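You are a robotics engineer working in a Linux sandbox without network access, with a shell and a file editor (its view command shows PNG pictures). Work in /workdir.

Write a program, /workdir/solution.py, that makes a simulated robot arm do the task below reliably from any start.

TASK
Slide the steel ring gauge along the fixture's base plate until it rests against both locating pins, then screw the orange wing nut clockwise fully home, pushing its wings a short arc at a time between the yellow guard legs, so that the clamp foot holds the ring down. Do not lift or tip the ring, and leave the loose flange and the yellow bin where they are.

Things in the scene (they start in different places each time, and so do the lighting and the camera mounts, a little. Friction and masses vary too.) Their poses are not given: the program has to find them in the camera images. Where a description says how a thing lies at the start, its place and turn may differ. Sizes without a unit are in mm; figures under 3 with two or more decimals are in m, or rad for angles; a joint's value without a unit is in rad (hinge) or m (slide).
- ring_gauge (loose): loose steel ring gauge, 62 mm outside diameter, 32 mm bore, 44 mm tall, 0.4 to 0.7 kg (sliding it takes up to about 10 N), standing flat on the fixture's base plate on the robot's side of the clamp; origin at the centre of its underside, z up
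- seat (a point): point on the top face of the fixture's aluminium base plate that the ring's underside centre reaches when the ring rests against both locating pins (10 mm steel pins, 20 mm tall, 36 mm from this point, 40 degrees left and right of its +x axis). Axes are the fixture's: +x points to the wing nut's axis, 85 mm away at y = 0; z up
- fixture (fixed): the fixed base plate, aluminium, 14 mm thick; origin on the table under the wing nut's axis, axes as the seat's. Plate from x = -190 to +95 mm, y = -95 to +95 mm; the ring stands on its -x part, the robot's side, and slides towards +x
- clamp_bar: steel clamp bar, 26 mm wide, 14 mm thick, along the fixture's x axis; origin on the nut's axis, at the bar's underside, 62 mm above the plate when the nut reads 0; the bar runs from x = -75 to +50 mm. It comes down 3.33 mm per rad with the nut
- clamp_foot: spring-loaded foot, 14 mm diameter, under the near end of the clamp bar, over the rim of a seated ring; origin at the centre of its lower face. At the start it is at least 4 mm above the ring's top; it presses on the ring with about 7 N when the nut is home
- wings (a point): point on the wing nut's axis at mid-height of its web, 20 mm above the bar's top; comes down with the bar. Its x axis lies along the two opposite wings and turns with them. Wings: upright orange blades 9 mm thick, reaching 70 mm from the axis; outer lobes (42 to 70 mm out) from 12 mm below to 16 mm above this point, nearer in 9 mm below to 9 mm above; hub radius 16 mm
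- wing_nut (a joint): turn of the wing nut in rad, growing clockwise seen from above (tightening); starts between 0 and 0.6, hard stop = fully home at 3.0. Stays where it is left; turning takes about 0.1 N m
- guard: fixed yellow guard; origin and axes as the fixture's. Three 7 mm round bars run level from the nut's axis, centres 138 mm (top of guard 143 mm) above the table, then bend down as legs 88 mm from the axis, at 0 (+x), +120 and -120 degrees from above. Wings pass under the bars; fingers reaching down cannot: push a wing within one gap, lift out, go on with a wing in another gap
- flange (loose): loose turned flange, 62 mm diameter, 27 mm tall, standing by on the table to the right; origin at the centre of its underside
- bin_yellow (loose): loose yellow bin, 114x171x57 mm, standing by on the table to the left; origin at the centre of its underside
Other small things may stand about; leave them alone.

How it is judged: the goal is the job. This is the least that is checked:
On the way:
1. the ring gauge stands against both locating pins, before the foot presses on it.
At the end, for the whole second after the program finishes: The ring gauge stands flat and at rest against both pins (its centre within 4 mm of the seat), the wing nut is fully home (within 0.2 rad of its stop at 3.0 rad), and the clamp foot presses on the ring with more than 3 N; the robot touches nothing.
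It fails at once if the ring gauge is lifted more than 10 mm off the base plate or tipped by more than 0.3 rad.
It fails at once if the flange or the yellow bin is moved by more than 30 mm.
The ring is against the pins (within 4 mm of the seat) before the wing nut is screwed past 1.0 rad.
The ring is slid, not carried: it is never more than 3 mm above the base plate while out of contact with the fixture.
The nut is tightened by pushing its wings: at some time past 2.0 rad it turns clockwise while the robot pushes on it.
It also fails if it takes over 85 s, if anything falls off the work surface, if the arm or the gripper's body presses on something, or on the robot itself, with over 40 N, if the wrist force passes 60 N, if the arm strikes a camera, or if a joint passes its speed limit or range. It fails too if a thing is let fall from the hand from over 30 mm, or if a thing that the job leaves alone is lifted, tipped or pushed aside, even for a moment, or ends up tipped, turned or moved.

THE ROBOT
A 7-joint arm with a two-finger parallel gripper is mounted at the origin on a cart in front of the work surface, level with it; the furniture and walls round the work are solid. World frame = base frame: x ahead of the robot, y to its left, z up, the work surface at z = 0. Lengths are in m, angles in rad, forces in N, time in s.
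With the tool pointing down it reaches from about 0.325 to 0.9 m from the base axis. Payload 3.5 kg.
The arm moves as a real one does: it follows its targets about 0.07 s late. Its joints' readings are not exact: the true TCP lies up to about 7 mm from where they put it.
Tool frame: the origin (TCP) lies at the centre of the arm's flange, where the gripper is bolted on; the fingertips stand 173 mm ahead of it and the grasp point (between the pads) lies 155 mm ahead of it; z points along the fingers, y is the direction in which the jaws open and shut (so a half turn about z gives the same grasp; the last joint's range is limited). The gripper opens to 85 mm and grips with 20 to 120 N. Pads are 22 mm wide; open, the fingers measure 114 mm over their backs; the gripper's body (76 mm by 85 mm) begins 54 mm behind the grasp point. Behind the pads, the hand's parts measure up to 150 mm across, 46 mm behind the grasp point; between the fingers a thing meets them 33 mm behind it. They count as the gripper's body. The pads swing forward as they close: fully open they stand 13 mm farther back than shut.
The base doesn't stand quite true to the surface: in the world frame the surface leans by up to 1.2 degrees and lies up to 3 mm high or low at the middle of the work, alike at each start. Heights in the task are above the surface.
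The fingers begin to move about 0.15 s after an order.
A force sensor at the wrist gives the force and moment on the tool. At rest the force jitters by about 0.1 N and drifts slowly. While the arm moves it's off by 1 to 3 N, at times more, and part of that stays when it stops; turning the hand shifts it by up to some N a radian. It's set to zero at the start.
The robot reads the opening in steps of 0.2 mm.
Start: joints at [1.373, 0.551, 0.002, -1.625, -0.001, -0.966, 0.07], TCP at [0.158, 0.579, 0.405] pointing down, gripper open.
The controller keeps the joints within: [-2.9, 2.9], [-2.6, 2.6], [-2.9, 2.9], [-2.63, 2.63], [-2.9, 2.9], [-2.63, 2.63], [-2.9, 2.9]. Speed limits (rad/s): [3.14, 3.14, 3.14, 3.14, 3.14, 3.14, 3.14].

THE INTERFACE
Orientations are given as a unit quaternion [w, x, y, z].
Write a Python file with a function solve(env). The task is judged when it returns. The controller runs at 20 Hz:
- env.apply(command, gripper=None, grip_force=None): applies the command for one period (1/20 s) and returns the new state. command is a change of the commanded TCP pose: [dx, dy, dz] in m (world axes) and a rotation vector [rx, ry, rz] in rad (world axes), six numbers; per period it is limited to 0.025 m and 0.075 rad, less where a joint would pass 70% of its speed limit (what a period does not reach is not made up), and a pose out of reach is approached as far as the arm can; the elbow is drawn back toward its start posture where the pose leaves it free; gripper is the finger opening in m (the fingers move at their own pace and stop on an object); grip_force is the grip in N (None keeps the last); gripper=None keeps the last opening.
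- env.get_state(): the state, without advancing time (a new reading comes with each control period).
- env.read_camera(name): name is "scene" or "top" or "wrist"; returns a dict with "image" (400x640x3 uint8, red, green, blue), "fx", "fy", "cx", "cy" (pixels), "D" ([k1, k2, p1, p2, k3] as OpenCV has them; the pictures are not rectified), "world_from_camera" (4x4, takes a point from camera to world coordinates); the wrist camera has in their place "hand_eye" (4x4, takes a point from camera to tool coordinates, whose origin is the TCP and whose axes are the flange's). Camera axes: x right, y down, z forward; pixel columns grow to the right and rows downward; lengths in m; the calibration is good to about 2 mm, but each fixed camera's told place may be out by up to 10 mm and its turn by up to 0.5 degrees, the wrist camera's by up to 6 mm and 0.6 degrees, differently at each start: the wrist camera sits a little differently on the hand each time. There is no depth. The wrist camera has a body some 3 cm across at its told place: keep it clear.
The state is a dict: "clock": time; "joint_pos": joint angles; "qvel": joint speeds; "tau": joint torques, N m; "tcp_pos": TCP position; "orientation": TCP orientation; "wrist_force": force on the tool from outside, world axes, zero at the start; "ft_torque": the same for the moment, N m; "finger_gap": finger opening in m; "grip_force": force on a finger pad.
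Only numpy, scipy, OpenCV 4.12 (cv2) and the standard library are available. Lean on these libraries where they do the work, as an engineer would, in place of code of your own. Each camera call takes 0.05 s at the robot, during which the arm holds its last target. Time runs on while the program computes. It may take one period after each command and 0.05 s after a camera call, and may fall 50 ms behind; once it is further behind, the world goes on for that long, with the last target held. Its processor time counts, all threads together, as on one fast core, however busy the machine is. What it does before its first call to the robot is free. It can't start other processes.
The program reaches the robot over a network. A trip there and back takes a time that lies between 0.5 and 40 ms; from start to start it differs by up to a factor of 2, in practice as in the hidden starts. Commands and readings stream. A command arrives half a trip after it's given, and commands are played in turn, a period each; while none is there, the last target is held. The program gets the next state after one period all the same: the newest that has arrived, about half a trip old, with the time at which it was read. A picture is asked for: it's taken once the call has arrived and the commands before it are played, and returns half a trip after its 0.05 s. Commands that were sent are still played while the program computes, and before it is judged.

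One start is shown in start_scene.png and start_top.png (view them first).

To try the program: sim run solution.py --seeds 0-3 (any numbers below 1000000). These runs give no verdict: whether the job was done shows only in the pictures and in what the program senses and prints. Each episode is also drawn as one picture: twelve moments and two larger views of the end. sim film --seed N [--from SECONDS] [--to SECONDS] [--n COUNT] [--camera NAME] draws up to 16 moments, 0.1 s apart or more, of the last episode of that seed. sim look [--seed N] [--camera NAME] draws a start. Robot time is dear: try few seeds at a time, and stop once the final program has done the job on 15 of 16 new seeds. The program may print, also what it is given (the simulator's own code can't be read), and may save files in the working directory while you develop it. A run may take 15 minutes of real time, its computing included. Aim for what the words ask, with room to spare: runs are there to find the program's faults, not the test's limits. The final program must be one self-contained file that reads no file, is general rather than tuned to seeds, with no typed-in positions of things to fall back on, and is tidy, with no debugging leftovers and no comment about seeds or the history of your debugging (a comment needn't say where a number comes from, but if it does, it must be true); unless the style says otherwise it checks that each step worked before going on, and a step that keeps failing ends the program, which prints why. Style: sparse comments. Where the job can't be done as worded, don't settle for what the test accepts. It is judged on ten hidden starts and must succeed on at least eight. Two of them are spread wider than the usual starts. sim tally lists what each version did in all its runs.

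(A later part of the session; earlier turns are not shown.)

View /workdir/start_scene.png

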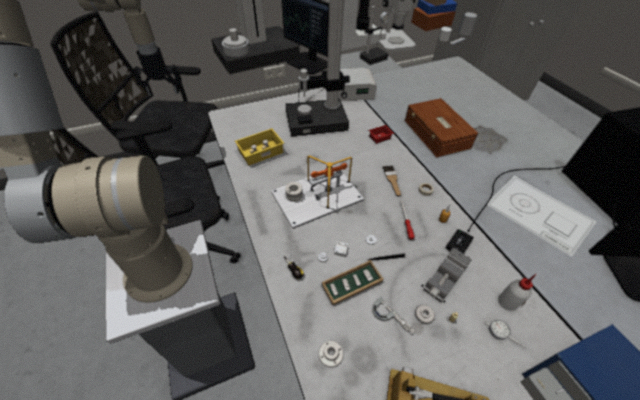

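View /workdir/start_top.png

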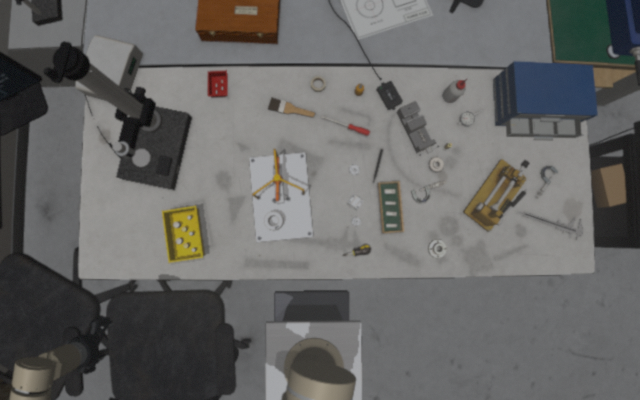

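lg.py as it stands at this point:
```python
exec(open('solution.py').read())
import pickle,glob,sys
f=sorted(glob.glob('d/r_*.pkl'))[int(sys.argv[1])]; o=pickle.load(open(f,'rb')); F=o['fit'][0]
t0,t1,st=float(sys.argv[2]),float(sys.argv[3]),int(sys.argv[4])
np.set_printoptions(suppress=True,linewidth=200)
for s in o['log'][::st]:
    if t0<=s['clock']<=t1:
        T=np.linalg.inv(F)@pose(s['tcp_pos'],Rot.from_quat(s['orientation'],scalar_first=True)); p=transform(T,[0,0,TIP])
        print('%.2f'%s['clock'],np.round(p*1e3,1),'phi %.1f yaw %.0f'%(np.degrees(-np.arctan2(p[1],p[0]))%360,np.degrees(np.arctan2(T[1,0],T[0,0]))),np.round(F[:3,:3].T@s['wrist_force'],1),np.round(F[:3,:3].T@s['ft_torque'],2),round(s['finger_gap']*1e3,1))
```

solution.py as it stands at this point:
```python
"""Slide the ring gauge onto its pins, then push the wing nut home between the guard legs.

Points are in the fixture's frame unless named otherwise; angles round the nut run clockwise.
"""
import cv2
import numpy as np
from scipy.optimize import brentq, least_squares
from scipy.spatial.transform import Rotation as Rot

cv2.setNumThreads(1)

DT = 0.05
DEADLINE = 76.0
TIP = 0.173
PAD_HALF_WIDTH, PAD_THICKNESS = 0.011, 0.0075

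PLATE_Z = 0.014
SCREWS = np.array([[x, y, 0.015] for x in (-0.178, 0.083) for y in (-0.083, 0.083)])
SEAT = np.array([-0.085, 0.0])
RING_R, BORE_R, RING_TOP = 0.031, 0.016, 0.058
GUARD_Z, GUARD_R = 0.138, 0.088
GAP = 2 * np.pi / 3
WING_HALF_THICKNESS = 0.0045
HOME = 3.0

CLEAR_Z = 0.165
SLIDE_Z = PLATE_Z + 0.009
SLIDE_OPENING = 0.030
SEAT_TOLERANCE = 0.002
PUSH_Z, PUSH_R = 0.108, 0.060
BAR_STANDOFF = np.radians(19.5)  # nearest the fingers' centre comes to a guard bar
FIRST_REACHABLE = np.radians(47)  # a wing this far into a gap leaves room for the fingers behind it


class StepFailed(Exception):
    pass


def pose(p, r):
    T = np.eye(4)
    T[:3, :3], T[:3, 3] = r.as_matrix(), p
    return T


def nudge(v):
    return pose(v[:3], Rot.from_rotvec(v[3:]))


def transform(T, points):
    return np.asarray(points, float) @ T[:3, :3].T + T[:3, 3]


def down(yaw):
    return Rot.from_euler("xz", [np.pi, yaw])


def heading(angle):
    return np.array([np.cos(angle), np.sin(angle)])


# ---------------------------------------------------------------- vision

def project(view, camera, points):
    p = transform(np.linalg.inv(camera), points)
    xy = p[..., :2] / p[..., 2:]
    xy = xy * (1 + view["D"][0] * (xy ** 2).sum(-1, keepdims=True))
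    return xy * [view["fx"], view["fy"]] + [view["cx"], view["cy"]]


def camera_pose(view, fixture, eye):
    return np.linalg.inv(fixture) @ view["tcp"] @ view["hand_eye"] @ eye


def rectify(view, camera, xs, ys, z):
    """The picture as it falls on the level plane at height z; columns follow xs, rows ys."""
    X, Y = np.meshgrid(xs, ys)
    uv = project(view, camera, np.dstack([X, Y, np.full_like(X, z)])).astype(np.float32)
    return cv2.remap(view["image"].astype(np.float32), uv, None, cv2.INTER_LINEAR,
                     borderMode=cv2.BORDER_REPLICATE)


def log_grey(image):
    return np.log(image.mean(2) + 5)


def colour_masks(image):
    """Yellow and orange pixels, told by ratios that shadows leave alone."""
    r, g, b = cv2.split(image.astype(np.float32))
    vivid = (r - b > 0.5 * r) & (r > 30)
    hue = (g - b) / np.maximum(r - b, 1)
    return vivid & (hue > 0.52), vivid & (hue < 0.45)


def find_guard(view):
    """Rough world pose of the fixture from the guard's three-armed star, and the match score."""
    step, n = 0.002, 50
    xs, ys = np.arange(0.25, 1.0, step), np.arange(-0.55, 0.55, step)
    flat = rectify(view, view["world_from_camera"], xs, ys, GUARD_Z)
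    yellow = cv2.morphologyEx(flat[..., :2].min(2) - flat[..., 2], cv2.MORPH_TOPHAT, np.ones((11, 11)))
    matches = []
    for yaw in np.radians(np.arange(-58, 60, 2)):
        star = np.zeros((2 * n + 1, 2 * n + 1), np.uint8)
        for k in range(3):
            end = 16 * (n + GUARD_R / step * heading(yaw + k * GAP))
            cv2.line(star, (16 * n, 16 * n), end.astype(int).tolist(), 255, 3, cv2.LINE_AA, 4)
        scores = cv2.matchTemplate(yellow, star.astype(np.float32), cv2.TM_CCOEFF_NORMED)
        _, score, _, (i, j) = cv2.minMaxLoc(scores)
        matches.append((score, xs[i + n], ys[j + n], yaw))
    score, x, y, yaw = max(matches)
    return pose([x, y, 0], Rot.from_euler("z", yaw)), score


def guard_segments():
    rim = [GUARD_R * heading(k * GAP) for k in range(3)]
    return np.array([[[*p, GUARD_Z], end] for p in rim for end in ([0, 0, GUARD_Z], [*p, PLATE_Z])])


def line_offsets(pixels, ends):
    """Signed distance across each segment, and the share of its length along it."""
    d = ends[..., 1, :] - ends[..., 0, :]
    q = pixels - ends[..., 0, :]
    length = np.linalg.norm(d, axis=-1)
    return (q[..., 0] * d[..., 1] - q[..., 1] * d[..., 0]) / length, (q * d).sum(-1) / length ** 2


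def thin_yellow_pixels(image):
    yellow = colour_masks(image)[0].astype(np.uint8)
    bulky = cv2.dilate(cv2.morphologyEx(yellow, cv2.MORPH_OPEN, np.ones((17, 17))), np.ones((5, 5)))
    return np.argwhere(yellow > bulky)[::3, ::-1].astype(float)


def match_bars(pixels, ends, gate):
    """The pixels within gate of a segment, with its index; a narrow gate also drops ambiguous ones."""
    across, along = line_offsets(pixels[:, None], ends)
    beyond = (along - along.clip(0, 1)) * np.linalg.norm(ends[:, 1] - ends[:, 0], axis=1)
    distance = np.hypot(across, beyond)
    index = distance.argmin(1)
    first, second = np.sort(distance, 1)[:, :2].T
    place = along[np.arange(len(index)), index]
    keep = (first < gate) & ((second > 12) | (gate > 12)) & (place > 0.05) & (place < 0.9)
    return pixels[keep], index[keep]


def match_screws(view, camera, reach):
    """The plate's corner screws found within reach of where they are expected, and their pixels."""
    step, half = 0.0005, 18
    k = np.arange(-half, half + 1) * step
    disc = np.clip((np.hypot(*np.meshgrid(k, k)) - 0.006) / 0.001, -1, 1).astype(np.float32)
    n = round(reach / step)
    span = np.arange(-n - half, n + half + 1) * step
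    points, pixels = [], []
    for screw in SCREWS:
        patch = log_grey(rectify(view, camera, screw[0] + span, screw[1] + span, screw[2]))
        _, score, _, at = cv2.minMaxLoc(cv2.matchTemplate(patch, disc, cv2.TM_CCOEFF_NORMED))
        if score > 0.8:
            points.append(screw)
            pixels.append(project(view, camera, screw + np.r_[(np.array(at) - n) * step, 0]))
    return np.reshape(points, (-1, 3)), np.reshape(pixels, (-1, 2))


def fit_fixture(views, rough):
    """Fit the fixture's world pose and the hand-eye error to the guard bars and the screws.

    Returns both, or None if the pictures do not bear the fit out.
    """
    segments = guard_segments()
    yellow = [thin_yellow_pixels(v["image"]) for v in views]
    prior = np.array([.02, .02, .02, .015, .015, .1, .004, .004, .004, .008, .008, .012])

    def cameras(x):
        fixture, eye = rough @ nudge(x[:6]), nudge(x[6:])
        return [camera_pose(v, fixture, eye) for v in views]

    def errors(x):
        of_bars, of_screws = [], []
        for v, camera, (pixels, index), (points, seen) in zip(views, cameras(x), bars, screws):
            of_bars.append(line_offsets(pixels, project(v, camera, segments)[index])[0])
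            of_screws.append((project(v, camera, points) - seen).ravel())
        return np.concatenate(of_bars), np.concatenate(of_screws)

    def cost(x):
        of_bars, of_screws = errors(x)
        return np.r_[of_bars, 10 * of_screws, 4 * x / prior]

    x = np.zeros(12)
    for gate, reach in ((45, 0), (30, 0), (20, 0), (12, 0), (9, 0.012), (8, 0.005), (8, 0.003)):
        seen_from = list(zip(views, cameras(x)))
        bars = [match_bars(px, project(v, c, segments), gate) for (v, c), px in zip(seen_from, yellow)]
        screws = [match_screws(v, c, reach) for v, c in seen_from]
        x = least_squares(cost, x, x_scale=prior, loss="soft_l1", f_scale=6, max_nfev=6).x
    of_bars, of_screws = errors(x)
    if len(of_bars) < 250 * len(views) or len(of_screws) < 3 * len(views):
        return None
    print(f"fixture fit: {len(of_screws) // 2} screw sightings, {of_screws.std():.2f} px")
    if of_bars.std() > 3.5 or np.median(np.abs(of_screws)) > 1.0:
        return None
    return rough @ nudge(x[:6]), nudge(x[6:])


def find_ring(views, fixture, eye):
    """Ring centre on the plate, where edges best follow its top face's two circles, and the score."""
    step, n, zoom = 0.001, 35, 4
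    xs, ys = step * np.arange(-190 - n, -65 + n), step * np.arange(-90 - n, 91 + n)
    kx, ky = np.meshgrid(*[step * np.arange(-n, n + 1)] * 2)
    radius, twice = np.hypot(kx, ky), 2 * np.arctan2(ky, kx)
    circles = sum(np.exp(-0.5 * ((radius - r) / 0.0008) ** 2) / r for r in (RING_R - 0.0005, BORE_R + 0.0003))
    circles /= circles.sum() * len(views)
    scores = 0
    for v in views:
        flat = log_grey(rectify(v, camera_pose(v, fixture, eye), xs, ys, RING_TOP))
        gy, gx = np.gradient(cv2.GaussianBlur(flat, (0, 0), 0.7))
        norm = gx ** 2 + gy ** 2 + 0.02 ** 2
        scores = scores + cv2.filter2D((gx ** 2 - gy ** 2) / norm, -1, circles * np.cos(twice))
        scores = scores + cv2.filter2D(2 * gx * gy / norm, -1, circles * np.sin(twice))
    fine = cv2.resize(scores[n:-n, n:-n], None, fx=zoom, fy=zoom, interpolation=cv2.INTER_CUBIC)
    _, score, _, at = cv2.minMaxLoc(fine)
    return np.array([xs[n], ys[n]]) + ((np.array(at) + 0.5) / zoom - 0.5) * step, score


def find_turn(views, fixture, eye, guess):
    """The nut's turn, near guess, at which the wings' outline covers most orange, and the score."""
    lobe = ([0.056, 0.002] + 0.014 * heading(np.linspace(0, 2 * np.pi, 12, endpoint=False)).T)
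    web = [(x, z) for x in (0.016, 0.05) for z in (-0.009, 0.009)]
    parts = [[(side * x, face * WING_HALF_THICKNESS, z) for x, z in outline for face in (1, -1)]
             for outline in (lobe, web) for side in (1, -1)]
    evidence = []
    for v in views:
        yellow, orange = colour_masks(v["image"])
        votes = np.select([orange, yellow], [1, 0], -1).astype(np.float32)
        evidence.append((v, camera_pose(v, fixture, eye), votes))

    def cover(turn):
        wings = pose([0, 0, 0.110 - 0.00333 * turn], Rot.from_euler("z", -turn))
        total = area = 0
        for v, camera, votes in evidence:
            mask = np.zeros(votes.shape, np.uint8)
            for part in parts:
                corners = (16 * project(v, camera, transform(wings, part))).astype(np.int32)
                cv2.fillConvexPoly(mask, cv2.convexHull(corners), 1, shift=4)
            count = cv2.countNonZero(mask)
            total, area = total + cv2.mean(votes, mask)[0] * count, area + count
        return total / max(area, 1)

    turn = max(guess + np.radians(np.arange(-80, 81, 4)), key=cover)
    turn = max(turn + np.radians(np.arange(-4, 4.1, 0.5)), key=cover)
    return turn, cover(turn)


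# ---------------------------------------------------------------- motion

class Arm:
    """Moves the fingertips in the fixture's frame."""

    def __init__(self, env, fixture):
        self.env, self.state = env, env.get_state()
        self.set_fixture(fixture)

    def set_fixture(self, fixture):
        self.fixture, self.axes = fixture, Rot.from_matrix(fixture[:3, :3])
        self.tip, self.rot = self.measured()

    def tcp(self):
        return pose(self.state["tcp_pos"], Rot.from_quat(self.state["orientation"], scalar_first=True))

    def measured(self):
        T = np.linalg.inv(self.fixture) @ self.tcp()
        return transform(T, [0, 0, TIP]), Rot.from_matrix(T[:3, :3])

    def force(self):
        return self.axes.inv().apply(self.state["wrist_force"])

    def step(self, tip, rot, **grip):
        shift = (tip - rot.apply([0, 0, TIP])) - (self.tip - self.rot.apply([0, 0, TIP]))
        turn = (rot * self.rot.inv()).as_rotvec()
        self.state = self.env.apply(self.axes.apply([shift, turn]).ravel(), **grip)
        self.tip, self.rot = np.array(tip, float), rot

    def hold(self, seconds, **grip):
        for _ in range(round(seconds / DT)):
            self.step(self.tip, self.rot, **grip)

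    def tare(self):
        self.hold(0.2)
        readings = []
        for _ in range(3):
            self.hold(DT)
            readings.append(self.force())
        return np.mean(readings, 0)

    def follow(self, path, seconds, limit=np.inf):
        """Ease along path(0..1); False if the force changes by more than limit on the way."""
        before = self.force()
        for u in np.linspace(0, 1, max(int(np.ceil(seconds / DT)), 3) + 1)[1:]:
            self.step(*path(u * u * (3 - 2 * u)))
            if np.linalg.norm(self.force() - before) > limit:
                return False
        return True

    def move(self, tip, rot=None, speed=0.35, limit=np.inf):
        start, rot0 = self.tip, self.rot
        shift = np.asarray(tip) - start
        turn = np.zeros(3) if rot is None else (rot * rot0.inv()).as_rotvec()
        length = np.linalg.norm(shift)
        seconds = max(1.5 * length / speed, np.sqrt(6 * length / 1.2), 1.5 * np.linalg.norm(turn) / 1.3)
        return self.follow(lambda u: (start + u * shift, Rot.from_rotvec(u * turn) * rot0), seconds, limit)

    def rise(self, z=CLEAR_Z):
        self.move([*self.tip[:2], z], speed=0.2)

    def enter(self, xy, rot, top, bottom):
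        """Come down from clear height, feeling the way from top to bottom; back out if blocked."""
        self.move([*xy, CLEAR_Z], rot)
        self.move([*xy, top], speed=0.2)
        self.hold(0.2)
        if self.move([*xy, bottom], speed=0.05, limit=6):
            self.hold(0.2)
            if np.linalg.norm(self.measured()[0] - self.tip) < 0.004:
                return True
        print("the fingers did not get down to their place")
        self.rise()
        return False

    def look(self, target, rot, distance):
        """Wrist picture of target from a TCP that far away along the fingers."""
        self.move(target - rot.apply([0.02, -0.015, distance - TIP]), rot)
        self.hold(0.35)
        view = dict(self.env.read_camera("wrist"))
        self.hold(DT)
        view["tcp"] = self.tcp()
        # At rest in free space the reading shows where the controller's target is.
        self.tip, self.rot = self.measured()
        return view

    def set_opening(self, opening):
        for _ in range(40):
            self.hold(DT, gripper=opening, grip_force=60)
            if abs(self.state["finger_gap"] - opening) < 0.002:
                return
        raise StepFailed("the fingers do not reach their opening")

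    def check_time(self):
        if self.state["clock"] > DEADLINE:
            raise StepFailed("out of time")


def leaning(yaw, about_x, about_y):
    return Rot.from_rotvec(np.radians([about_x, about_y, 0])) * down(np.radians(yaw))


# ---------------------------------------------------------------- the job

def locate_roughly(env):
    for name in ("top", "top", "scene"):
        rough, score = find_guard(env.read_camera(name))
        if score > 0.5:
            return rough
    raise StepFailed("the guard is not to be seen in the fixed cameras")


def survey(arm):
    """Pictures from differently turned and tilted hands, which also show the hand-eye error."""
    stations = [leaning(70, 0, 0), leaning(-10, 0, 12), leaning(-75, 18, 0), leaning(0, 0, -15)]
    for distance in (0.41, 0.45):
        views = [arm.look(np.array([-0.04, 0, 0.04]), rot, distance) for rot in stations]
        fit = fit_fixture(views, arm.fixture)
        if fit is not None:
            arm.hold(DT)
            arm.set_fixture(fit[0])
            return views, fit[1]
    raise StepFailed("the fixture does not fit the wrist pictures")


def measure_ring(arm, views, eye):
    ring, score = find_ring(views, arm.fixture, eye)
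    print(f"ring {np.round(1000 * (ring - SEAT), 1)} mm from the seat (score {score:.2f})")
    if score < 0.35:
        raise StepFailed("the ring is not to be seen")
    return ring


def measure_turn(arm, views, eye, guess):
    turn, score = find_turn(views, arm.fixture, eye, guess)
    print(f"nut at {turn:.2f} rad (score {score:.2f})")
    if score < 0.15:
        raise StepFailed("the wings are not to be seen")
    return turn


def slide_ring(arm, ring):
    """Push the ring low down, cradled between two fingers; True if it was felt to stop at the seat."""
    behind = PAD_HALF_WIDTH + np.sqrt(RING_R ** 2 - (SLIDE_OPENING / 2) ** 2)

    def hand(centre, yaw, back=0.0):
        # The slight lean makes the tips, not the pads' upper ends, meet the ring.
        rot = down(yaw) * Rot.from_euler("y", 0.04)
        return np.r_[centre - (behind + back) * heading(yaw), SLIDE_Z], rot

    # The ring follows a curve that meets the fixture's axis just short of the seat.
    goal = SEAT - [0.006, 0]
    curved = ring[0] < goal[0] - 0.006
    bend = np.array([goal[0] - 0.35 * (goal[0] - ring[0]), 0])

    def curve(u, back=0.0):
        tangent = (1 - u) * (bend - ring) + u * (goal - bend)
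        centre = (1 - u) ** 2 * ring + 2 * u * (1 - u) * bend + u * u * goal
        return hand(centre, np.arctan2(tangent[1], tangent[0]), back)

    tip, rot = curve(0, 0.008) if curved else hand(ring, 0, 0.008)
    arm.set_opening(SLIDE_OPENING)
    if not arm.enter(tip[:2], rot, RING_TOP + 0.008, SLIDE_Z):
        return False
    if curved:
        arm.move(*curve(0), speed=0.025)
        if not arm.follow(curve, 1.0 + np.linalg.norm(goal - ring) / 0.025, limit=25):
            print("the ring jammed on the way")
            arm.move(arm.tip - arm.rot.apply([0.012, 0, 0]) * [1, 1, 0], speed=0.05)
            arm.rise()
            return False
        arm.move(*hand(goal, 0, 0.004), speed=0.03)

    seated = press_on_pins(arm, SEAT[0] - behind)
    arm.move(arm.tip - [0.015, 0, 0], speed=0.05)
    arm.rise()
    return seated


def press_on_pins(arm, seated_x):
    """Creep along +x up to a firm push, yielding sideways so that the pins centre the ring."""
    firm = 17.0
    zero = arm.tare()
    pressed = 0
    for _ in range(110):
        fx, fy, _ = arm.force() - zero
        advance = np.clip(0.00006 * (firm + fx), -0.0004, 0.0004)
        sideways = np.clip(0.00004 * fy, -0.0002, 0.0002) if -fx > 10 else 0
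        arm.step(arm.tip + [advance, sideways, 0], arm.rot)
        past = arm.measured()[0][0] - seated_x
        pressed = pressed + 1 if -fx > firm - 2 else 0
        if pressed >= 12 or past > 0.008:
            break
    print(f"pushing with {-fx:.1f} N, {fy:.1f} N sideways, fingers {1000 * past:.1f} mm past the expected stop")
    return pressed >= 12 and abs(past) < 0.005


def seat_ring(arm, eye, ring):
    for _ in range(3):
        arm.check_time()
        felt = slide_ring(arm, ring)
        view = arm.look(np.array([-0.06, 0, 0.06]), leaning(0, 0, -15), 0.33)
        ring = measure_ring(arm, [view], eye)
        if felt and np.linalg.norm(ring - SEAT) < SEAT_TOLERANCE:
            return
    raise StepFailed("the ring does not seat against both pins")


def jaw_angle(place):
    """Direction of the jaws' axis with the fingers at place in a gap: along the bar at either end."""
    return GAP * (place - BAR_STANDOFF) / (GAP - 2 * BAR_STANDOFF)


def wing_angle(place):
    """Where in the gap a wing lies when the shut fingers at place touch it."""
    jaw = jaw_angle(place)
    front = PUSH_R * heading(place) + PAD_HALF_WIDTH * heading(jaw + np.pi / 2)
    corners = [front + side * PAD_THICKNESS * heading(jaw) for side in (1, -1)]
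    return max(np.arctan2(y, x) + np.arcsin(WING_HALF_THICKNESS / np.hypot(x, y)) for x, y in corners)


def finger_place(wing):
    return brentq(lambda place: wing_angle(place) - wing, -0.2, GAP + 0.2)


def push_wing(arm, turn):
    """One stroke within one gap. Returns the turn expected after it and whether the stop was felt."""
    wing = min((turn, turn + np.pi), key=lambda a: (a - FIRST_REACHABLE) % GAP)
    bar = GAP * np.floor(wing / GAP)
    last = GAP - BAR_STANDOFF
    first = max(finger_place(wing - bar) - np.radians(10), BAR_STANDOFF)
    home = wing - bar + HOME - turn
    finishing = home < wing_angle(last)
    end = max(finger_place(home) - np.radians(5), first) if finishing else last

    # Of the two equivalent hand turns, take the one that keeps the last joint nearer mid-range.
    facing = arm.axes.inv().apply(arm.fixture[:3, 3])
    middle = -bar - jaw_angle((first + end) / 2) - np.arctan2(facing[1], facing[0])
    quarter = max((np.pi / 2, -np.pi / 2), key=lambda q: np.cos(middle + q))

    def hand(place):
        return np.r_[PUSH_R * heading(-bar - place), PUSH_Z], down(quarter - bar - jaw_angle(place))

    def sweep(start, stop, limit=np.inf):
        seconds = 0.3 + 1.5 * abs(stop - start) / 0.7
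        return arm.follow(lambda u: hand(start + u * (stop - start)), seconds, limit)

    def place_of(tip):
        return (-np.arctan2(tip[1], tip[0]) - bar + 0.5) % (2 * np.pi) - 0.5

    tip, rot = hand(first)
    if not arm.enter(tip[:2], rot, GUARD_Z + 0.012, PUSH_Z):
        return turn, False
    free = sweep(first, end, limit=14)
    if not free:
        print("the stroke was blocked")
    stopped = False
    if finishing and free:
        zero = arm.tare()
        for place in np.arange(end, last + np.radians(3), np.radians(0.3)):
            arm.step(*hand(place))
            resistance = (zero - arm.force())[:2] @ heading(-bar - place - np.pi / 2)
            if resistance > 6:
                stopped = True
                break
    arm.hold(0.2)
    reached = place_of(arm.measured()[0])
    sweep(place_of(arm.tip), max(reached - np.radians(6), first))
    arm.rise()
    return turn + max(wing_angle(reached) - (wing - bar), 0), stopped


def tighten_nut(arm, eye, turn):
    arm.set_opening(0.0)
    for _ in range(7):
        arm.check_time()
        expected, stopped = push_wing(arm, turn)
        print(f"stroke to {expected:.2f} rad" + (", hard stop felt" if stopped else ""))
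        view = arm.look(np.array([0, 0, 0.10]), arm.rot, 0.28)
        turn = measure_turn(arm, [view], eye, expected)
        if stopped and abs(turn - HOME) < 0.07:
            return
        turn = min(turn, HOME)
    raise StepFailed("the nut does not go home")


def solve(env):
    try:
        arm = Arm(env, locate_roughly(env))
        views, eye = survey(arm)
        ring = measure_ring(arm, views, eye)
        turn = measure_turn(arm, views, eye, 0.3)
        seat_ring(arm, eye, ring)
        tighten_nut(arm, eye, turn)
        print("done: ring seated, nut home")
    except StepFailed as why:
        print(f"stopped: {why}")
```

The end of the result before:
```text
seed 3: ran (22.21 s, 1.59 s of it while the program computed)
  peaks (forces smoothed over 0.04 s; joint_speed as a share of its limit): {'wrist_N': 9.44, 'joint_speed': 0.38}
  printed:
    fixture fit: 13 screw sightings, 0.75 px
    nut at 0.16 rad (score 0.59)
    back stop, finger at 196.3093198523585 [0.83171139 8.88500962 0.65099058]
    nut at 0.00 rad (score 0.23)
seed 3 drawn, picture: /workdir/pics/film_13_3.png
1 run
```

```bash
cd /workdir; python3 - <<'E'
s=open('solution.py').read()
def R(a,b):
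    global s
    assert s.count(a)==1,a
    s=s.replace(a,b)
R("HOME = 3.0\n","""HOME = 3.0
# On its way down a wing meets the clamp's guide post (14 mm thick, 40 mm from the axis) before HOME.
POST_STOP = np.pi - np.arcsin((0.007 + WING_HALF_THICKNESS) / 0.040)
""")
R("DEADLINE = 76.0","DEADLINE = 72.0")
R("""    home = wing - bar + HOME - turn
    finishing = home < wing_angle(last)
    end = max(finger_place(home) - np.radians(5), first) if finishing else last
""","""    stop = wing - bar + POST_STOP - turn
    finishing = stop < wing_angle(last) + np.radians(5)
    end = max(finger_place(stop) - np.radians(6), first) if finishing else last
""")
R("""    def sweep(start, stop, limit=np.inf):
        seconds = 0.3 + 1.5 * abs(stop - start) / 0.7
        return arm.follow(lambda u: hand(start + u * (stop - start)), seconds, limit)
""","""    def sweep(a, b, limit=np.inf):
        return arm.follow(lambda u: hand(a + u * (b - a)), 0.3 + 1.5 * abs(b - a) / 0.7, limit)
""")
R("np.arange(end, last + np.radians(3), np.radians(0.3))","np.arange(end, last + np.radians(1), np.radians(0.3))")
R("""        if stopped and abs(turn - HOME) < 0.07:
            return
        turn = min(turn, HOME)
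""","""        if stopped and turn > POST_STOP - 0.035:
            return turn
""")
R("""        tighten_nut(arm, eye, turn)
        print("done: ring seated, nut home")
""","""        turn = tighten_nut(arm, eye, turn)
        print(f"done: ring seated, nut against a hard stop at {turn:.2f} rad (nominal home {HOME})")
""")
R("""yielding sideways so that the pins centre the ring.\"\"\"
    firm = 17.0""","""yielding across the push so that the pins centre the ring.\"\"\"
    firm = 16.0""")
R("fx, fy, _ = arm.force() - zero","fx, fy, fz = arm.force() - zero")
R("""        sideways = np.clip(0.00004 * fy, -0.0002, 0.0002) if -fx > 10 else 0
        arm.step(arm.tip + [advance, sideways, 0], arm.rot)
""","""        across = np.clip([0.00004 * fy, 0.00001 * fz], -0.0002, 0.0002) * (-fx > 5)
        arm.step(arm.tip + [advance, *across], arm.rot)
""")
R("np.median(np.abs(of_screws)) > 1.0","np.median(np.abs(of_screws)) > 1.5")
open('solution.py','w').write(s)
E
cat solution.py > probe.py; cat >> probe.py <<'E'

def solve(env):
    arm = Arm(env, locate_roughly(env))
    views, eye = survey(arm)
    turn = measure_turn(arm, views, eye, 0.3)
    tighten_nut(arm,eye,turn)
    arm.set_fixture(np.eye(4))
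    arm.move([.45,0.05,.22],down(0)*Rot.from_euler('y',.04))
    for x in (.36,.34,.32,.30,.285):
        arm.move([x,0.0,.10]if x<.36 else [x,0,.22],speed=.15); arm.hold(.3); print(x,arm.measured()[0].round(4),arm.state['joint_pos'].round(2))
    arm.move([.30,0,.04],speed=.05,limit=6); arm.hold(.3); print(arm.measured()[0].round(4),arm.state['joint_pos'].round(2))
E
sim run probe.py --seeds 1
```

```text
seed 1: ran (48.17 s, 1.14 s of it while the program computed)
  peaks (forces smoothed over 0.04 s; joint_speed as a share of its limit): {'wrist_N': 8.62, 'joint_speed': 0.39}
  printed:
    fixture fit: 13 screw sightings, 0.58 px
    nut at 0.06 rad (score 0.44)
    stroke to 0.99 rad
    nut at 0.98 rad (score 0.42)
    stroke to 2.01 rad
    nut at 2.02 rad (score 0.67)
    stroke to 2.83 rad, hard stop felt
    nut at 2.85 rad (score 0.50)
    0.36 [3.601e-01 2.000e-04 2.208e-01] [ 0.19  0.2  -0.08 -2.25  0.02 -0.65  0.09]
    0.34 [3.403e-01 1.000e-04 1.009e-01] [ 0.19  0.47 -0.08 -2.41  0.15 -0.23 -0.03]
    0.32 [3.205e-01 1.000e-04 1.011e-01] [ 0.2   0.46 -0.09 -2.45  0.19 -0.2  -0.06]
    0.3 [3.005e-01 3.000e-04 1.010e-01] [ 0.21  0.45 -0.1  -2.49  0.22 -0.17 -0.09]
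    0.285 [0.2854 0.0005 0.101 ] [ 0.22  0.44 -0.1  -2.52  0.26 -0.14 -0.12]
    [3.00e-01 1.00e-04 4.09e-02] [ 0.12  0.62  0.02 -2.53  0.32  0.06 -0.18]
seed 1 drawn, picture: /workdir/pics/film_14_1.png
1 run
```

```bash
cd /workdir; cat solution.py devtail.py > dev.py; sim run dev.py --seeds 2-5
```

```text
seed 2: ran (53.13 s, 1.7 s of it while the program computed)
  peaks (forces smoothed over 0.04 s; joint_speed as a share of its limit): {'wrist_N': 15.61, 'joint_speed': 0.4}
  printed:
    fixture fit: 11 screw sightings, 0.74 px
    fixture at [0.582 0.036] -14.0
    ring [-51.6  42.4] mm from the seat (score 0.76)
    nut at 0.58 rad (score 0.58)
    pushing with 15.0 N, 0.6 N sideways, fingers 3.3 mm past the expected stop
    ring [-0.1  1.6] mm from the seat (score 0.65)
    stroke to 0.98 rad
    nut at 0.97 rad (score 0.51)
    stroke to 2.01 rad
    nut at 2.03 rad (score 0.68)
    stroke to 2.83 rad, hard stop felt
    nut at 2.86 rad (score 0.51)
    done: ring seated, nut against a hard stop at 2.86 rad (nominal home 3.0)
    qmin [-0.04  0.23 -0.33 -2.22 -0.17 -1.33 -1.01] qmax [ 1.37  0.81  0.2  -1.39  0.52 -0.16  1.56]
seed 3: ran (53.73 s, 1.84 s of it while the program computed)
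  peaks (forces smoothed over 0.04 s; joint_speed as a share of its limit): {'wrist_N': 16.31, 'joint_speed': 0.52}
  printed:
    fixture fit: 13 screw sightings, 0.75 px
    fixture at [0.558 0.106] 2.0
    ring [-48.9 -27.6] mm from the seat (score 0.56)
    nut at 0.16 rad (score 0.59)
    pushing with 15.6 N, 0.2 N sideways, fingers 3.2 mm past the expected stop
    ring [ 0.1 -0.6] mm from the seat (score 0.57)
    stroke to 0.99 rad
    nut at 0.99 rad (score 0.53)
    stroke to 2.01 rad
    nut at 2.03 rad (score 0.70)
    stroke to 2.82 rad, hard stop felt
    nut at 2.85 rad (score 0.53)
    done: ring seated, nut against a hard stop at 2.85 rad (nominal home 3.0)
    qmin [ 0.05  0.18 -0.33 -2.31 -0.15 -1.31 -1.75] qmax [ 1.37  0.8   0.25 -1.43  0.5  -0.1   1.41]
seed 4: ran (50.83 s, 1.32 s of it while the program computed)
  peaks (forces smoothed over 0.04 s; joint_speed as a share of its limit): {'wrist_N': 15.46, 'joint_speed': 0.4}
  printed:
    fixture fit: 13 screw sightings, 0.66 px
    fixture at [0.682 0.168] -14.0
    ring [-42.4   1.6] mm from the seat (score 0.72)
    nut at 0.57 rad (score 0.52)
    pushing with 15.3 N, 1.2 N sideways, fingers 2.3 mm past the expected stop
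    ring [-0.1  0.4] mm from the seat (score 0.64)
    stroke to 0.98 rad
    nut at 0.98 rad (score 0.44)
    stroke to 2.01 rad
    nut at 2.02 rad (score 0.65)
    stroke to 2.82 rad, hard stop felt
    nut at 2.85 rad (score 0.51)
    done: ring seated, nut against a hard stop at 2.85 rad (nominal home 3.0)
    qmin [ 0.08  0.42 -0.22 -1.87 -0.22 -1.5  -0.74] qmax [ 1.37  0.96  0.3  -1.03  0.46 -0.42  1.84]
seed 5: ran (54.0 s, 1.34 s of it while the program computed)
  peaks (forces smoothed over 0.04 s; joint_speed as a share of its limit): {'wrist_N': 15.21, 'joint_speed': 0.38}
  printed:
    fixture fit: 12 screw sightings, 0.63 px
    fixture at [0.646 0.044] -8.0
    ring [-58.6  31.4] mm from the seat (score 0.75)
    nut at 0.22 rad (score 0.50)
    pushing with 15.0 N, 0.8 N sideways, fingers 3.1 mm past the expected stop
    ring [0.1 0.4] mm from the seat (score 0.63)
    stroke to 0.98 rad
    nut at 0.97 rad (score 0.45)
    stroke to 2.01 rad
    nut at 2.03 rad (score 0.67)
    stroke to 2.83 rad, hard stop felt
    nut at 2.86 rad (score 0.40)
    done: ring seated, nut against a hard stop at 2.86 rad (nominal home 3.0)
    qmin [-0.12  0.3  -0.24 -2.05 -0.22 -1.42 -1.56] qmax [ 1.37  0.88  0.34 -1.19  0.47 -0.31  1.53]
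seed 2 drawn, picture: /workdir/pics/film_18_2.png
seed 3 drawn, picture: /workdir/pics/film_18_3.png
seed 4 drawn, picture: /workdir/pics/film_18_4.png
seed 5 drawn, picture: /workdir/pics/film_18_5.png
4 run
```

```bash
cd /workdir; cat > t5.py <<'E'
exec(open('solution.py').read())
import pickle,glob,sys
for f in sorted(glob.glob('d/r_*.pkl'))[int(sys.argv[1]):]:
    o=pickle.load(open(f,'rb')); F,eye=o['fit']
    V=[]
    for n,i,c in o['pics'][1:]:
        s=o['log'][i]; c=dict(c); c['tcp']=pose(s['tcp_pos'],Rot.from_quat(s['orientation'],scalar_first=True)); V.append(c)
    print(F[:3,3].round(3),Rot.from_matrix(F[:3,:3]).as_euler('xyz',degrees=True).round(2),(eye[:3,3]*1e3).round(1),(Rot.from_matrix(eye[:3,:3]).as_rotvec()*1e3).round(1))
    for k in (4,-1):
        a=find_ring([V[k]],F,eye); fit=fit_fixture([V[k]],F)
        print(k,((a[0]-SEAT)*1e3).round(1), fit and ((find_ring([V[k]],*fit)[0]-SEAT)*1e3).round(1), fit and find_turn([V[k]],*fit,2.85)[0])
E
python3 t5.py 0; python3 lg.py -4 15 26 4; sim film --seed 2 --from 15 --to 25 --n 12 --camera wrist
```

View /workdir/pics/film_18_2.png

```text
[0.663 0.047 0.003] [  0.8   -0.36 -18.08] [ 0.1 -6.  -0.1] [-1.  -4.1 36.3]
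fixture fit: 2 screw sightings, 0.51 px
4 [-0.1  0.6] [0.1 0.9] 3.6790313946973066
fixture fit: 3 screw sightings, 0.26 px
-1 [1.6 1.4] None None
[0.559 0.109 0.003] [ 0.59 -0.55  1.04] [ 2.6 -2.3  1.1] [ 0.3 -9.7 38.3]
4 [ 0.1 -0.6] None None
fixture fit: 3 screw sightings, 0.20 px
-1 [3.1 0.9] None None
[0.692 0.159 0.004] [  0.8   -0.41 -15.76] [ 2.6 -0.1 -4.4] [ -0.1 -10.   36. ]
4 [-0.1  0.4] None None
fixture fit: 3 screw sightings, 0.15 px
-1 [1.9 1.1] [1.4 0.1] 2.867453292519943
[0.573 0.027 0.001] [  0.74  -0.34 -15.54] [ 2.2 -6.8 -2.8] [ -3.3 -14.3  27.2]
fixture fit: 2 screw sightings, 0.29 px
4 [-0.1  1.6] [-0.1  1.1] 3.7313912722571363
fixture fit: 4 screw sightings, 0.32 px
-1 [2.6 1.6] [2.4 0.9] 2.867453292519943
[0.648 0.041 0.003] [ 0.83 -0.47 -8.73] [ 0.7  2.2 -2.4] [-2.9 -9.8 25.3]
4 [0.1 0.4] None None
fixture fit: 2 screw sightings, 0.30 px
-1 [1.4 0.6] [0.1 0.6] 2.867453292519943
15.18 [-166.7  -59.7   22.8] phi 160.3 yaw 45 [-0.  -0.1 -0. ] [-0.03  0.04 -0.01] 30.1
15.38 [-165.2  -58.8   23.2] phi 160.4 yaw 45 [ 0.1 -0.2 -0.1] [-0.04  0.06 -0.01] 30.1
15.58 [-161.9  -55.3   23. ] phi 161.1 yaw 45 [-0.  -0.  -0.3] [-0.03  0.04 -0.01] 30.1
15.78 [-161.   -54.3   23. ] phi 161.4 yaw 45 [ 0.2 -0.4 -0.1] [-0.05  0.06 -0.  ] 30.1
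15.98 [-160.7  -53.4   23. ] phi 161.6 yaw 44 [-0.8 -1.4  0. ] [-0.17  0.24  0.02] 30.1
16.18 [-158.4  -50.8   23. ] phi 162.2 yaw 44 [-0.9 -1.5 -0.1] [-0.2   0.25 -0.  ] 30.1
16.38 [-155.5  -47.3   23. ] phi 163.1 yaw 43 [-1.1 -1.4  0.1] [-0.22  0.23  0.  ] 30.1
16.58 [-152.4  -43.1   23. ] phi 164.2 yaw 41 [-1.2 -1.1  0.4] [-0.21  0.25 -0.  ] 30.1
16.78 [-149.   -38.5   23. ] phi 165.5 yaw 39 [-1.  -1.3  0.4] [-0.21  0.25 -0.  ] 30.1
16.98 [-145.6  -33.8   23. ] phi 166.9 yaw 37 [-1.3 -1.3  0.8] [-0.21  0.27  0.  ] 30.1
17.18 [-142.4  -29.1   23. ] phi 168.5 yaw 34 [-1.  -0.8  0.8] [-0.19  0.27  0.  ] 30.1
17.38 [-139.5  -24.3   23. ] phi 170.1 yaw 30 [-1.3 -1.5  1.1] [-0.17  0.28  0.01] 30.1
17.58 [-137.1  -19.6   22.9] phi 171.9 yaw 26 [-1.3 -1.1  1.1] [-0.15  0.28  0.  ] 30.1
17.78 [-135.1  -14.9   22.9] phi 173.7 yaw 21 [-1.  -0.7  0.9] [-0.12  0.26  0.  ] 30.1
17.98 [-133.3  -10.4   22.8] phi 175.6 yaw 15 [-0.9 -1.2  0.6] [-0.09  0.24  0.01] 30.1
18.18 [-131.8   -6.1   22.7] phi 177.4 yaw 10 [-0.5 -1.4  0.3] [-0.08  0.23  0.  ] 30.1
18.38 [-130.5   -2.6   22.7] phi 178.9 yaw 5 [-0.9 -1.   0.4] [-0.07  0.22  0.01] 30.1
18.58 [-129.6   -0.2   22.7] phi 179.9 yaw 1 [-0.8 -0.8 -0.2] [-0.05  0.23  0.  ] 30.1
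18.78 [-129.2    0.    22.8] phi 180.0 yaw -0 [-0.6 -0.4 -0.6] [0.04 0.2  0.02] 30.1
18.98 [-132.9    0.1   23. ] phi 180.0 yaw -0 [-0.5 -0.5 -0. ] [-0.02  0.08 -0.  ] 30.1
19.18 [-132.8    0.1   23.1] phi 180.0 yaw -0 [-0.1 -0.8 -0.2] [-0.01  0.05 -0.01] 30.1
19.38 [-133.1    0.    23. ] phi 180.0 yaw -0 [-0.3 -0.8 -0.1] [-0.02  0.07 -0.  ] 30.1
19.58 [-132.    -0.2   22.9] phi 179.9 yaw -0 [ 0.1 -0.6 -0.2] [-0.02  0.05 -0.  ] 30.1
19.78 [-130.1   -0.    22.9] phi 180.0 yaw -0 [ 0.1 -1.  -0.1] [-0.02  0.05 -0.01] 30.1
19.98 [-128.8   -0.    22.9] phi 180.0 yaw -0 [-1.5 -0.1  0.8] [0.05 0.3  0.03] 30.1
20.18 [-126.7    0.1   22.9] phi 180.1 yaw 0 [-1.3 -0.4 -0.1] [0.07 0.28 0.02] 30.1
20.38 [-125.2    0.    23. ] phi 180.0 yaw -0 [-1.5 -0.4 -0.3] [0.04 0.31 0.01] 30.1
20.58 [-123.6   -0.    23. ] phi 180.0 yaw -0 [-1.3 -0.5 -0.2] [-0.01  0.31  0.  ] 30.1
20.78 [-121.9    0.    23. ] phi 180.0 yaw -0 [-1.5 -0.8 -0.3] [-0.02  0.3  -0.01] 30.1
20.98 [-121.     0.1   22.9] phi 180.0 yaw -0 [-3.  -0.2  0.9] [0.06 0.61 0.01] 30.1
21.18 [-120.7    0.1   22.8] phi 180.0 yaw -0 [-6.4  0.8  4.1] [0.24 1.23 0.02] 30.1
21.38 [-120.5    0.2   22.9] phi 180.1 yaw -0 [-8.7  0.9  5.5] [0.3  1.64 0.01] 30.1
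21.58 [-120.3    0.4   22.9] phi 180.2 yaw -0 [-10.7   1.1   5.9] [ 0.32  2.04 -0.02] 30.1
21.78 [-120.1    0.6   22.9] phi 180.3 yaw -0 [-12.4   1.2   5.6] [ 0.35  2.35 -0.04] 30.1
21.98 [-120.1    0.7   23. ] phi 180.3 yaw -0 [-13.4   0.7   4.5] [ 0.28  2.56 -0.07] 30.1
22.18 [-120.     0.8   23. ] phi 180.4 yaw -0 [-14.1   0.5   3.5] [ 0.22  2.7  -0.07] 30.1
22.38 [-120.     0.8   23. ] phi 180.4 yaw -0 [-14.9   0.3   2.7] [ 0.16  2.85 -0.09] 30.1
22.58 [-120.     0.9   23.1] phi 180.4 yaw -0 [-15.7  -0.3   1.9] [ 0.08  3.04 -0.11] 30.1
22.78 [-119.9    1.    23.1] phi 180.5 yaw -0 [-15.8  -0.5   1.3] [ 0.04  3.09 -0.13] 30.1
22.98 [-119.9    1.    23.2] phi 180.5 yaw -0 [-13.6  -0.6  -0. ] [-0.02  2.73 -0.14] 30.1
23.18 [-120.4    1.    24.2] phi 180.5 yaw -0 [-1.6 -1.1 -1.8] [-0.09  0.45 -0.04] 30.1
23.38 [-125.6    1.7   24.9] phi 180.8 yaw -0 [-0.2 -0.7 -0.3] [-0.02  0.09  0.  ] 30.1
23.58 [-127.4    2.    36.4] phi 180.9 yaw -0 [-0.1 -0.8 -1.4] [-0.02  0.06 -0.  ] 30.1
23.78 [-126.5    2.1   68.2] phi 181.0 yaw -0 [-0.1 -0.3 -0.5] [-0.02  0.05 -0.  ] 30.1
23.98 [-126.5    2.2  106.5] phi 181.0 yaw -0 [-0.1 -0.8 -0.4] [-0.01  0.05 -0.  ] 30.1
24.18 [-126.4    2.3  142. ] phi 181.0 yaw -0 [ 0.1 -0.3 -0. ] [-0.02  0.06 -0.01] 30.1
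24.38 [-126.1    2.3  164.1] phi 181.0 yaw -0 [ 0.  -0.2  0.6] [-0.02  0.05  0.  ] 30.1
24.58 [-124.8    0.1  168.3] phi 180.1 yaw -0 [ 0.9 -0.1 -0.9] [0.01 0.02 0.  ] 30.1
24.78 [-122.9   -9.8  192.2] phi 175.4 yaw -0 [-0.1 -0.6  0.6] [-0.03  0.17 -0.01] 30.1
24.98 [-121.9  -15.3  207.8] phi 172.8 yaw -0 [-0.8 -0.5  0.3] [-0.05  0.27 -0.01] 30.1
25.18 [-120.4  -15.2  205.9] phi 172.8 yaw -0 [ 0.2 -0.5 -0.1] [-0.01  0.23 -0.  ] 30.1
25.47 [-119.9  -15.1  206.1] phi 172.8 yaw -0 [ 0.1 -0.4  0. ] [-0.02  0.23 -0.  ] 30.1
25.67 [-119.6  -14.9  206.5] phi 172.9 yaw -0 [ 0.  -0.6 -0.1] [-0.02  0.23 -0.01] 14.2
25.87 [-119.9  -14.9  206.5] phi 172.9 yaw 0 [-0.2 -0.6  0.1] [-0.01  0.23 -0.  ] 0.0
picture: /workdir/pics/part_1_2.png
```

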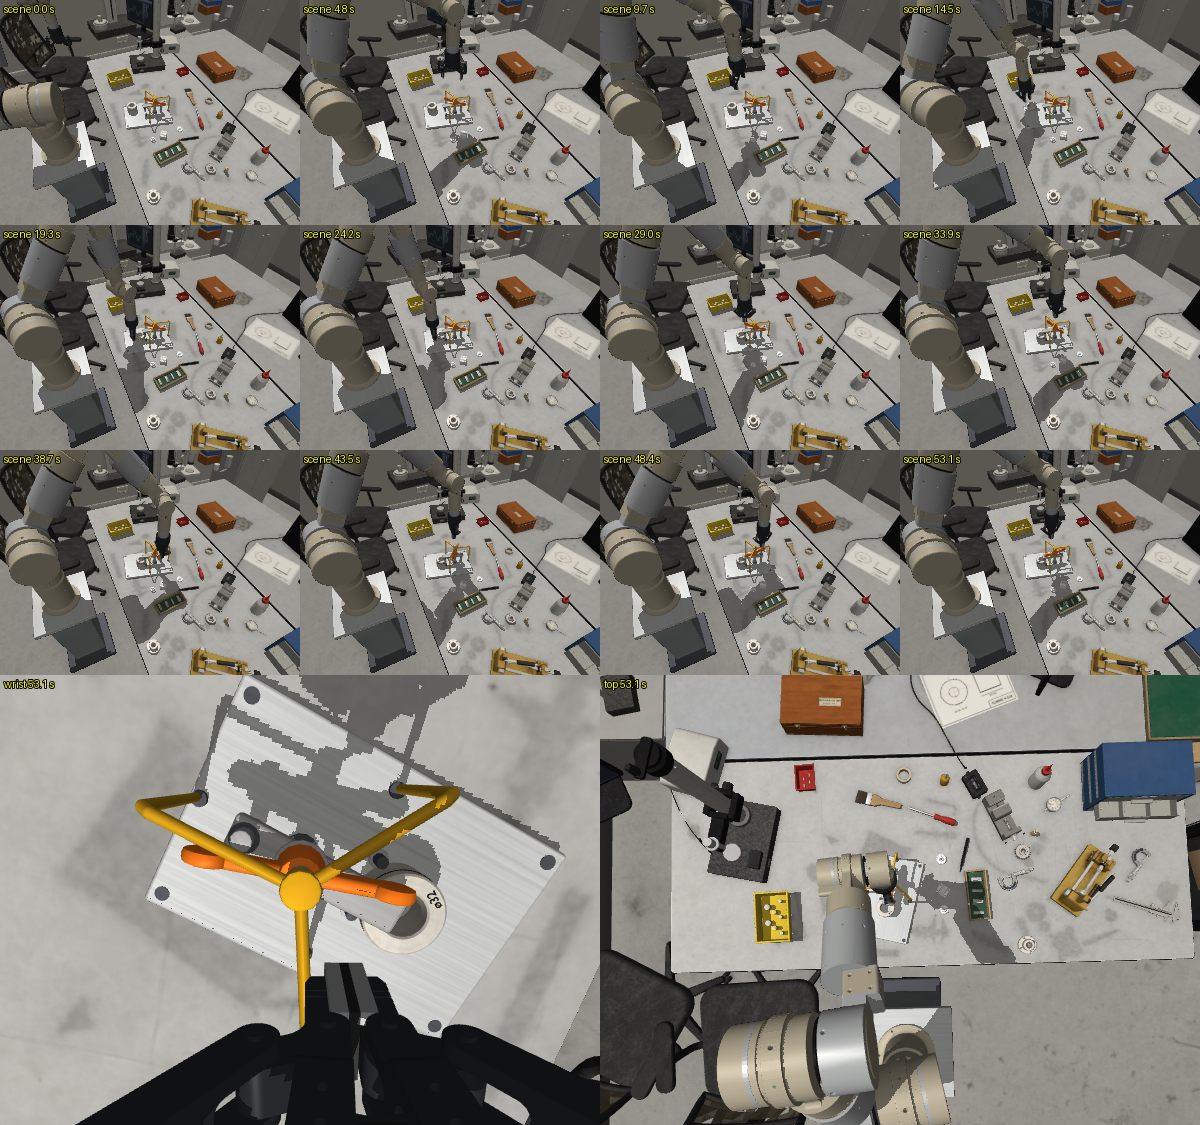

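```bash
cd /workdir; sed -i 's/SEAT_TOLERANCE = 0.002$/SEAT_TOLERANCE = 0.0025/; s/past > 0.008/past > 0.009/; s/abs(past) < 0.005/abs(past) < 0.006/' solution.py
cat > t6.py <<'E'
exec(open('solution.py').read())
import pickle,glob,sys,io,contextlib
np.set_printoptions(suppress=True,linewidth=200)
for f in sorted(glob.glob('d/r_*.pkl'))[int(sys.argv[1]):]:
    o=pickle.load(open(f,'rb')); F,eye=o['fit']
    V=[]
    for n,i,c in o['pics'][1:]:
        s=o['log'][i]; c=dict(c); c['tcp']=pose(s['tcp_pos'],Rot.from_quat(s['orientation'],scalar_first=True)); V.append(c)
    Y=[];O=[]
    for v in V[:4]:
        C=camera_pose(v,F,eye); t=find_turn(V[:4],F,eye,.3)[0]
        for L,P in ((Y,[[*(r*heading(k*GAP)),.138] for k in range(3) for r in np.linspace(.02,.08,20)]),(O,[[*(r*heading(-t+k*np.pi)),.113] for k in range(2) for r in np.linspace(.04,.065,20)])):
            u=project(v,C,P).round().astype(int); u=u[(u[:,1]>=0)&(u[:,1]<400)]; L+=list(v['image'][u[:,1],u[:,0]].astype(float))
    out=[]
    for L in (Y,O):
        r,g,b=np.array(L).T; out+=[np.percentile((g-b)/np.maximum(r-b,1),[10,50,75]).round(2),np.percentile((r-b)/r,10).round(2),np.percentile(r,5).round()]
    print(*out,round(find_guard(o['pics'][0][2])[1],2))
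    # tolerance of the fit to a poor first guess
    d=[]
    for k in range(4):
        rg=np.random.default_rng(k); a=rg.uniform(0,6.28)
        with contextlib.redirect_stdout(io.StringIO()): fit=fit_fixture(V[:4],pose(np.r_[F[:2,3]+.035*heading(a),0],Rot.from_euler('z',np.arctan2(F[1,0],F[0,0])+(-1)**k*.07)))
        d.append(None if fit is None else round(1e3*np.linalg.norm(fit[0][:3,3]-F[:3,3]),1))
    print('   35 mm off ->',d)
E
python3 t6.py 0
```

```text
[0.68 0.68 0.69] 0.7 82.0 [0.36 0.37 0.37] 0.74 76.0 0.81
   35 mm off -> [np.float64(0.1), np.float64(0.1), np.float64(0.1), np.float64(0.1)]
[0.65 0.66 0.67] 0.69 88.0 [0.34 0.35 0.35] 0.73 98.0 0.79
   35 mm off -> [np.float64(0.0), np.float64(0.1), np.float64(0.1), np.float64(0.1)]
[0.66 0.74 0.78] 0.61 97.0 [0.3  0.33 0.35] 0.63 77.0 0.8
   35 mm off -> [np.float64(0.1), np.float64(0.1), np.float64(0.1), np.float64(0.1)]
[0.64 0.65 0.65] 0.71 130.0 [0.35 0.36 0.37] 0.73 75.0 0.8
   35 mm off -> [np.float64(0.2), np.float64(0.1), np.float64(0.2), np.float64(0.2)]
[0.68 0.92 0.97] 0.63 114.0 [0.33 0.36 0.43] 0.72 66.0 0.84
   35 mm off -> [np.float64(0.2), np.float64(0.2), np.float64(0.1), np.float64(0.1)]
```

```bash
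cd /workdir; sed -i 's/vivid = (r - b > 0.5 \* r)/vivid = (r - b > 0.45 * r)/; s/return vivid & (hue > 0.52), vivid & (hue < 0.45)/return vivid \& (hue > 0.53), vivid \& (hue < 0.52)/' solution.py; grep -n vivid solution.py
cat > t7.py <<'E'
exec(open('solution.py').read())
import pickle,glob
for f in sorted(glob.glob('d/r_*.pkl'))[1:]:
    o=pickle.load(open(f,'rb')); L=o['log']; t=np.array([s['clock'] for s in L])
    M=np.array([Rot.from_quat(s['orientation'],scalar_first=True).inv().apply(s['ft_torque']) for s in L])
    m=np.linalg.norm(M[:,:2]-np.median(M[:,:2],0),axis=1)/.185
    print(' '.join('%d:%.0f'%(a,m[(t>=a)&(t<a+2)].max()) for a in range(12,50,2)), m[t>50].max().round())
E
python3 t7.py; sim run solution.py --seeds 100-107
```

```text
91:    vivid = (r - b > 0.45 * r) & (r > 30)
93:    return vivid & (hue > 0.53), vivid & (hue < 0.52)
12:1 14:1 16:2 18:2 20:14 22:17 24:1 26:1 28:0 30:2 32:2 34:1 36:0 38:2 40:2 42:1 44:0 46:3 48:10 9.0
seed 100: ran (51.91 s, 1.43 s of it while the program computed)
  peaks (forces smoothed over 0.04 s; joint_speed as a share of its limit): {'wrist_N': 15.66, 'joint_speed': 0.43}
  printed:
    fixture fit: 13 screw sightings, 0.70 px
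    ring [-43.4  26.4] mm from the seat (score 0.75)
    nut at 0.60 rad (score 0.54)
    pushing with 15.1 N, 1.1 N sideways, fingers 2.8 mm past the expected stop
    ring [-0.4  0.9] mm from the seat (score 0.60)
    stroke to 0.98 rad
    nut at 0.97 rad (score 0.52)
    stroke to 2.01 rad
    nut at 2.01 rad (score 0.66)
    stroke to 2.82 rad, hard stop felt
    nut at 2.85 rad (score 0.48)
    done: ring seated, nut against a hard stop at 2.85 rad (nominal home 3.0)
seed 101: ran (53.67 s, 1.2 s of it while the program computed)
  peaks (forces smoothed over 0.04 s; joint_speed as a share of its limit): {'wrist_N': 15.62, 'joint_speed': 0.39}
  printed:
    fixture fit: 13 screw sightings, 0.61 px
    ring [-54.4   9.6] mm from the seat (score 0.75)
    nut at 0.23 rad (score 0.58)
    pushing with 15.1 N, -0.1 N sideways, fingers 3.5 mm past the expected stop
    ring [-0.1  0.6] mm from the seat (score 0.62)
    stroke to 0.98 rad
    nut at 0.98 rad (score 0.52)
    stroke to 2.01 rad
    nut at 2.03 rad (score 0.69)
    stroke to 2.83 rad, hard stop felt
    nut at 2.85 rad (score 0.52)
    done: ring seated, nut against a hard stop at 2.85 rad (nominal home 3.0)
seed 102: ran (52.75 s, 2.1 s of it while the program computed)
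  peaks (forces smoothed over 0.04 s; joint_speed as a share of its limit): {'wrist_N': 15.54, 'joint_speed': 0.38}
  printed:
    fixture fit: 13 screw sightings, 0.65 px
    ring [-43.6  10.6] mm from the seat (score 0.73)
    nut at 0.55 rad (score 0.59)
    pushing with 15.0 N, 0.7 N sideways, fingers 3.1 mm past the expected stop
    ring [0.1 0.6] mm from the seat (score 0.62)
    stroke to 0.98 rad
    nut at 0.98 rad (score 0.47)
    stroke to 2.01 rad
    nut at 2.03 rad (score 0.69)
    stroke to 2.83 rad, hard stop felt
    nut at 2.85 rad (score 0.54)
    done: ring seated, nut against a hard stop at 2.85 rad (nominal home 3.0)
seed 103: stopped at 36.08 s: the arm or the gripper's body pressed on something with over 40 N (arm upper2 on guard_c5) (36.08 s, 1.53 s of it while the program computed)
  peaks (forces smoothed over 0.04 s; joint_speed as a share of its limit): {'wrist_N': 15.6, 'joint_speed': 0.71}
  printed:
    fixture fit: 13 screw sightings, 0.60 px
    ring [-32.4   1.6] mm from the seat (score 0.69)
    nut at 0.14 rad (score 0.33)
    pushing with 15.2 N, -0.5 N sideways, fingers 3.5 mm past the expected stop
    ring [0.1 1.4] mm from the seat (score 0.61)
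    stroke to 0.97 rad
    nut at 0.98 rad (score 0.49)
seed 104: ran (54.09 s, 1.34 s of it while the program computed)
  peaks (forces smoothed over 0.04 s; joint_speed as a share of its limit): {'wrist_N': 16.09, 'joint_speed': 0.38}
  printed:
    fixture fit: 13 screw sightings, 0.69 px
    ring [-62.6   0.6] mm from the seat (score 0.67)
    nut at 0.20 rad (score 0.56)
    pushing with 15.4 N, 1.4 N sideways, fingers 2.7 mm past the expected stop
    ring [-0.6  1.4] mm from the seat (score 0.63)
    stroke to 0.98 rad
    nut at 0.98 rad (score 0.51)
    stroke to 2.01 rad
    nut at 2.00 rad (score 0.67)
    stroke to 2.82 rad, hard stop felt
    nut at 2.85 rad (score 0.51)
    done: ring seated, nut against a hard stop at 2.85 rad (nominal home 3.0)
seed 105: ran (53.15 s, 1.15 s of it while the program computed)
  peaks (forces smoothed over 0.04 s; joint_speed as a share of its limit): {'wrist_N': 15.47, 'joint_speed': 0.38}
  printed:
    fixture fit: 13 screw sightings, 0.66 px
    ring [-57.4  23.4] mm from the seat (score 0.73)
    nut at 0.27 rad (score 0.56)
    pushing with 15.0 N, 1.1 N sideways, fingers 3.0 mm past the expected stop
    ring [-0.1 -0.6] mm from the seat (score 0.65)
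    stroke to 0.98 rad
    nut at 0.97 rad (score 0.49)
    stroke to 2.01 rad
    nut at 2.04 rad (score 0.71)
    stroke to 2.83 rad, hard stop felt
    nut at 2.85 rad (score 0.53)
    done: ring seated, nut against a hard stop at 2.85 rad (nominal home 3.0)
seed 106: ran (52.33 s, 0.72 s of it while the program computed)
  peaks (forces smoothed over 0.04 s; joint_speed as a share of its limit): {'wrist_N': 15.49, 'joint_speed': 0.39}
  printed:
    fixture fit: 13 screw sightings, 0.56 px
    ring [-52.4  19.4] mm from the seat (score 0.66)
    nut at 0.43 rad (score 0.60)
    pushing with 15.0 N, 0.2 N sideways, fingers 2.9 mm past the expected stop
    ring [0.4 1.6] mm from the seat (score 0.54)
    stroke to 0.98 rad
    nut at 0.98 rad (score 0.51)
    stroke to 2.01 rad
    nut at 2.02 rad (score 0.68)
    stroke to 2.83 rad, hard stop felt
    nut at 2.86 rad (score 0.53)
    done: ring seated, nut against a hard stop at 2.86 rad (nominal home 3.0)
seed 107: ran (52.99 s, 1.05 s of it while the program computed)
  peaks (forces smoothed over 0.04 s; joint_speed as a share of its limit): {'wrist_N': 15.24, 'joint_speed': 0.37}
  printed:
    fixture fit: 13 screw sightings, 0.73 px
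    ring [-50.6  19.4] mm from the seat (score 0.74)
    nut at 0.16 rad (score 0.56)
    pushing with 15.1 N, 0.3 N sideways, fingers 3.5 mm past the expected stop
    ring [0.4 0.6] mm from the seat (score 0.56)
    stroke to 0.98 rad
    nut at 0.98 rad (score 0.52)
    stroke to 2.01 rad
    nut at 2.00 rad (score 0.71)
    stroke to 2.82 rad, hard stop felt
    nut at 2.85 rad (score 0.54)
    done: ring seated, nut against a hard stop at 2.85 rad (nominal home 3.0)
seed 100 drawn, picture: /workdir/pics/film_26_100.png
seed 101 drawn, picture: /workdir/pics/film_26_101.png
seed 102 drawn, picture: /workdir/pics/film_26_102.png
seed 103 drawn, picture: /workdir/pics/film_26_103.png
seed 104 drawn, picture: /workdir/pics/film_26_104.png
seed 105 drawn, picture: /workdir/pics/film_26_105.png
seed 106 drawn, picture: /workdir/pics/film_26_106.png
seed 107 drawn, picture: /workdir/pics/film_26_107.png
8 run
Traceback (most recent call last):
  File "/workdir/t7.py", line 7, in <module>
    print(' '.join('%d:%.0f'%(a,m[(t>=a)&(t<a+2)].max()) for a in range(12,50,2)), m[t>50].max().round())
                                                                                   ~~~~~~~~~~~^^
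ValueError: zero-size array to reduction operation maximum which has no identity
```

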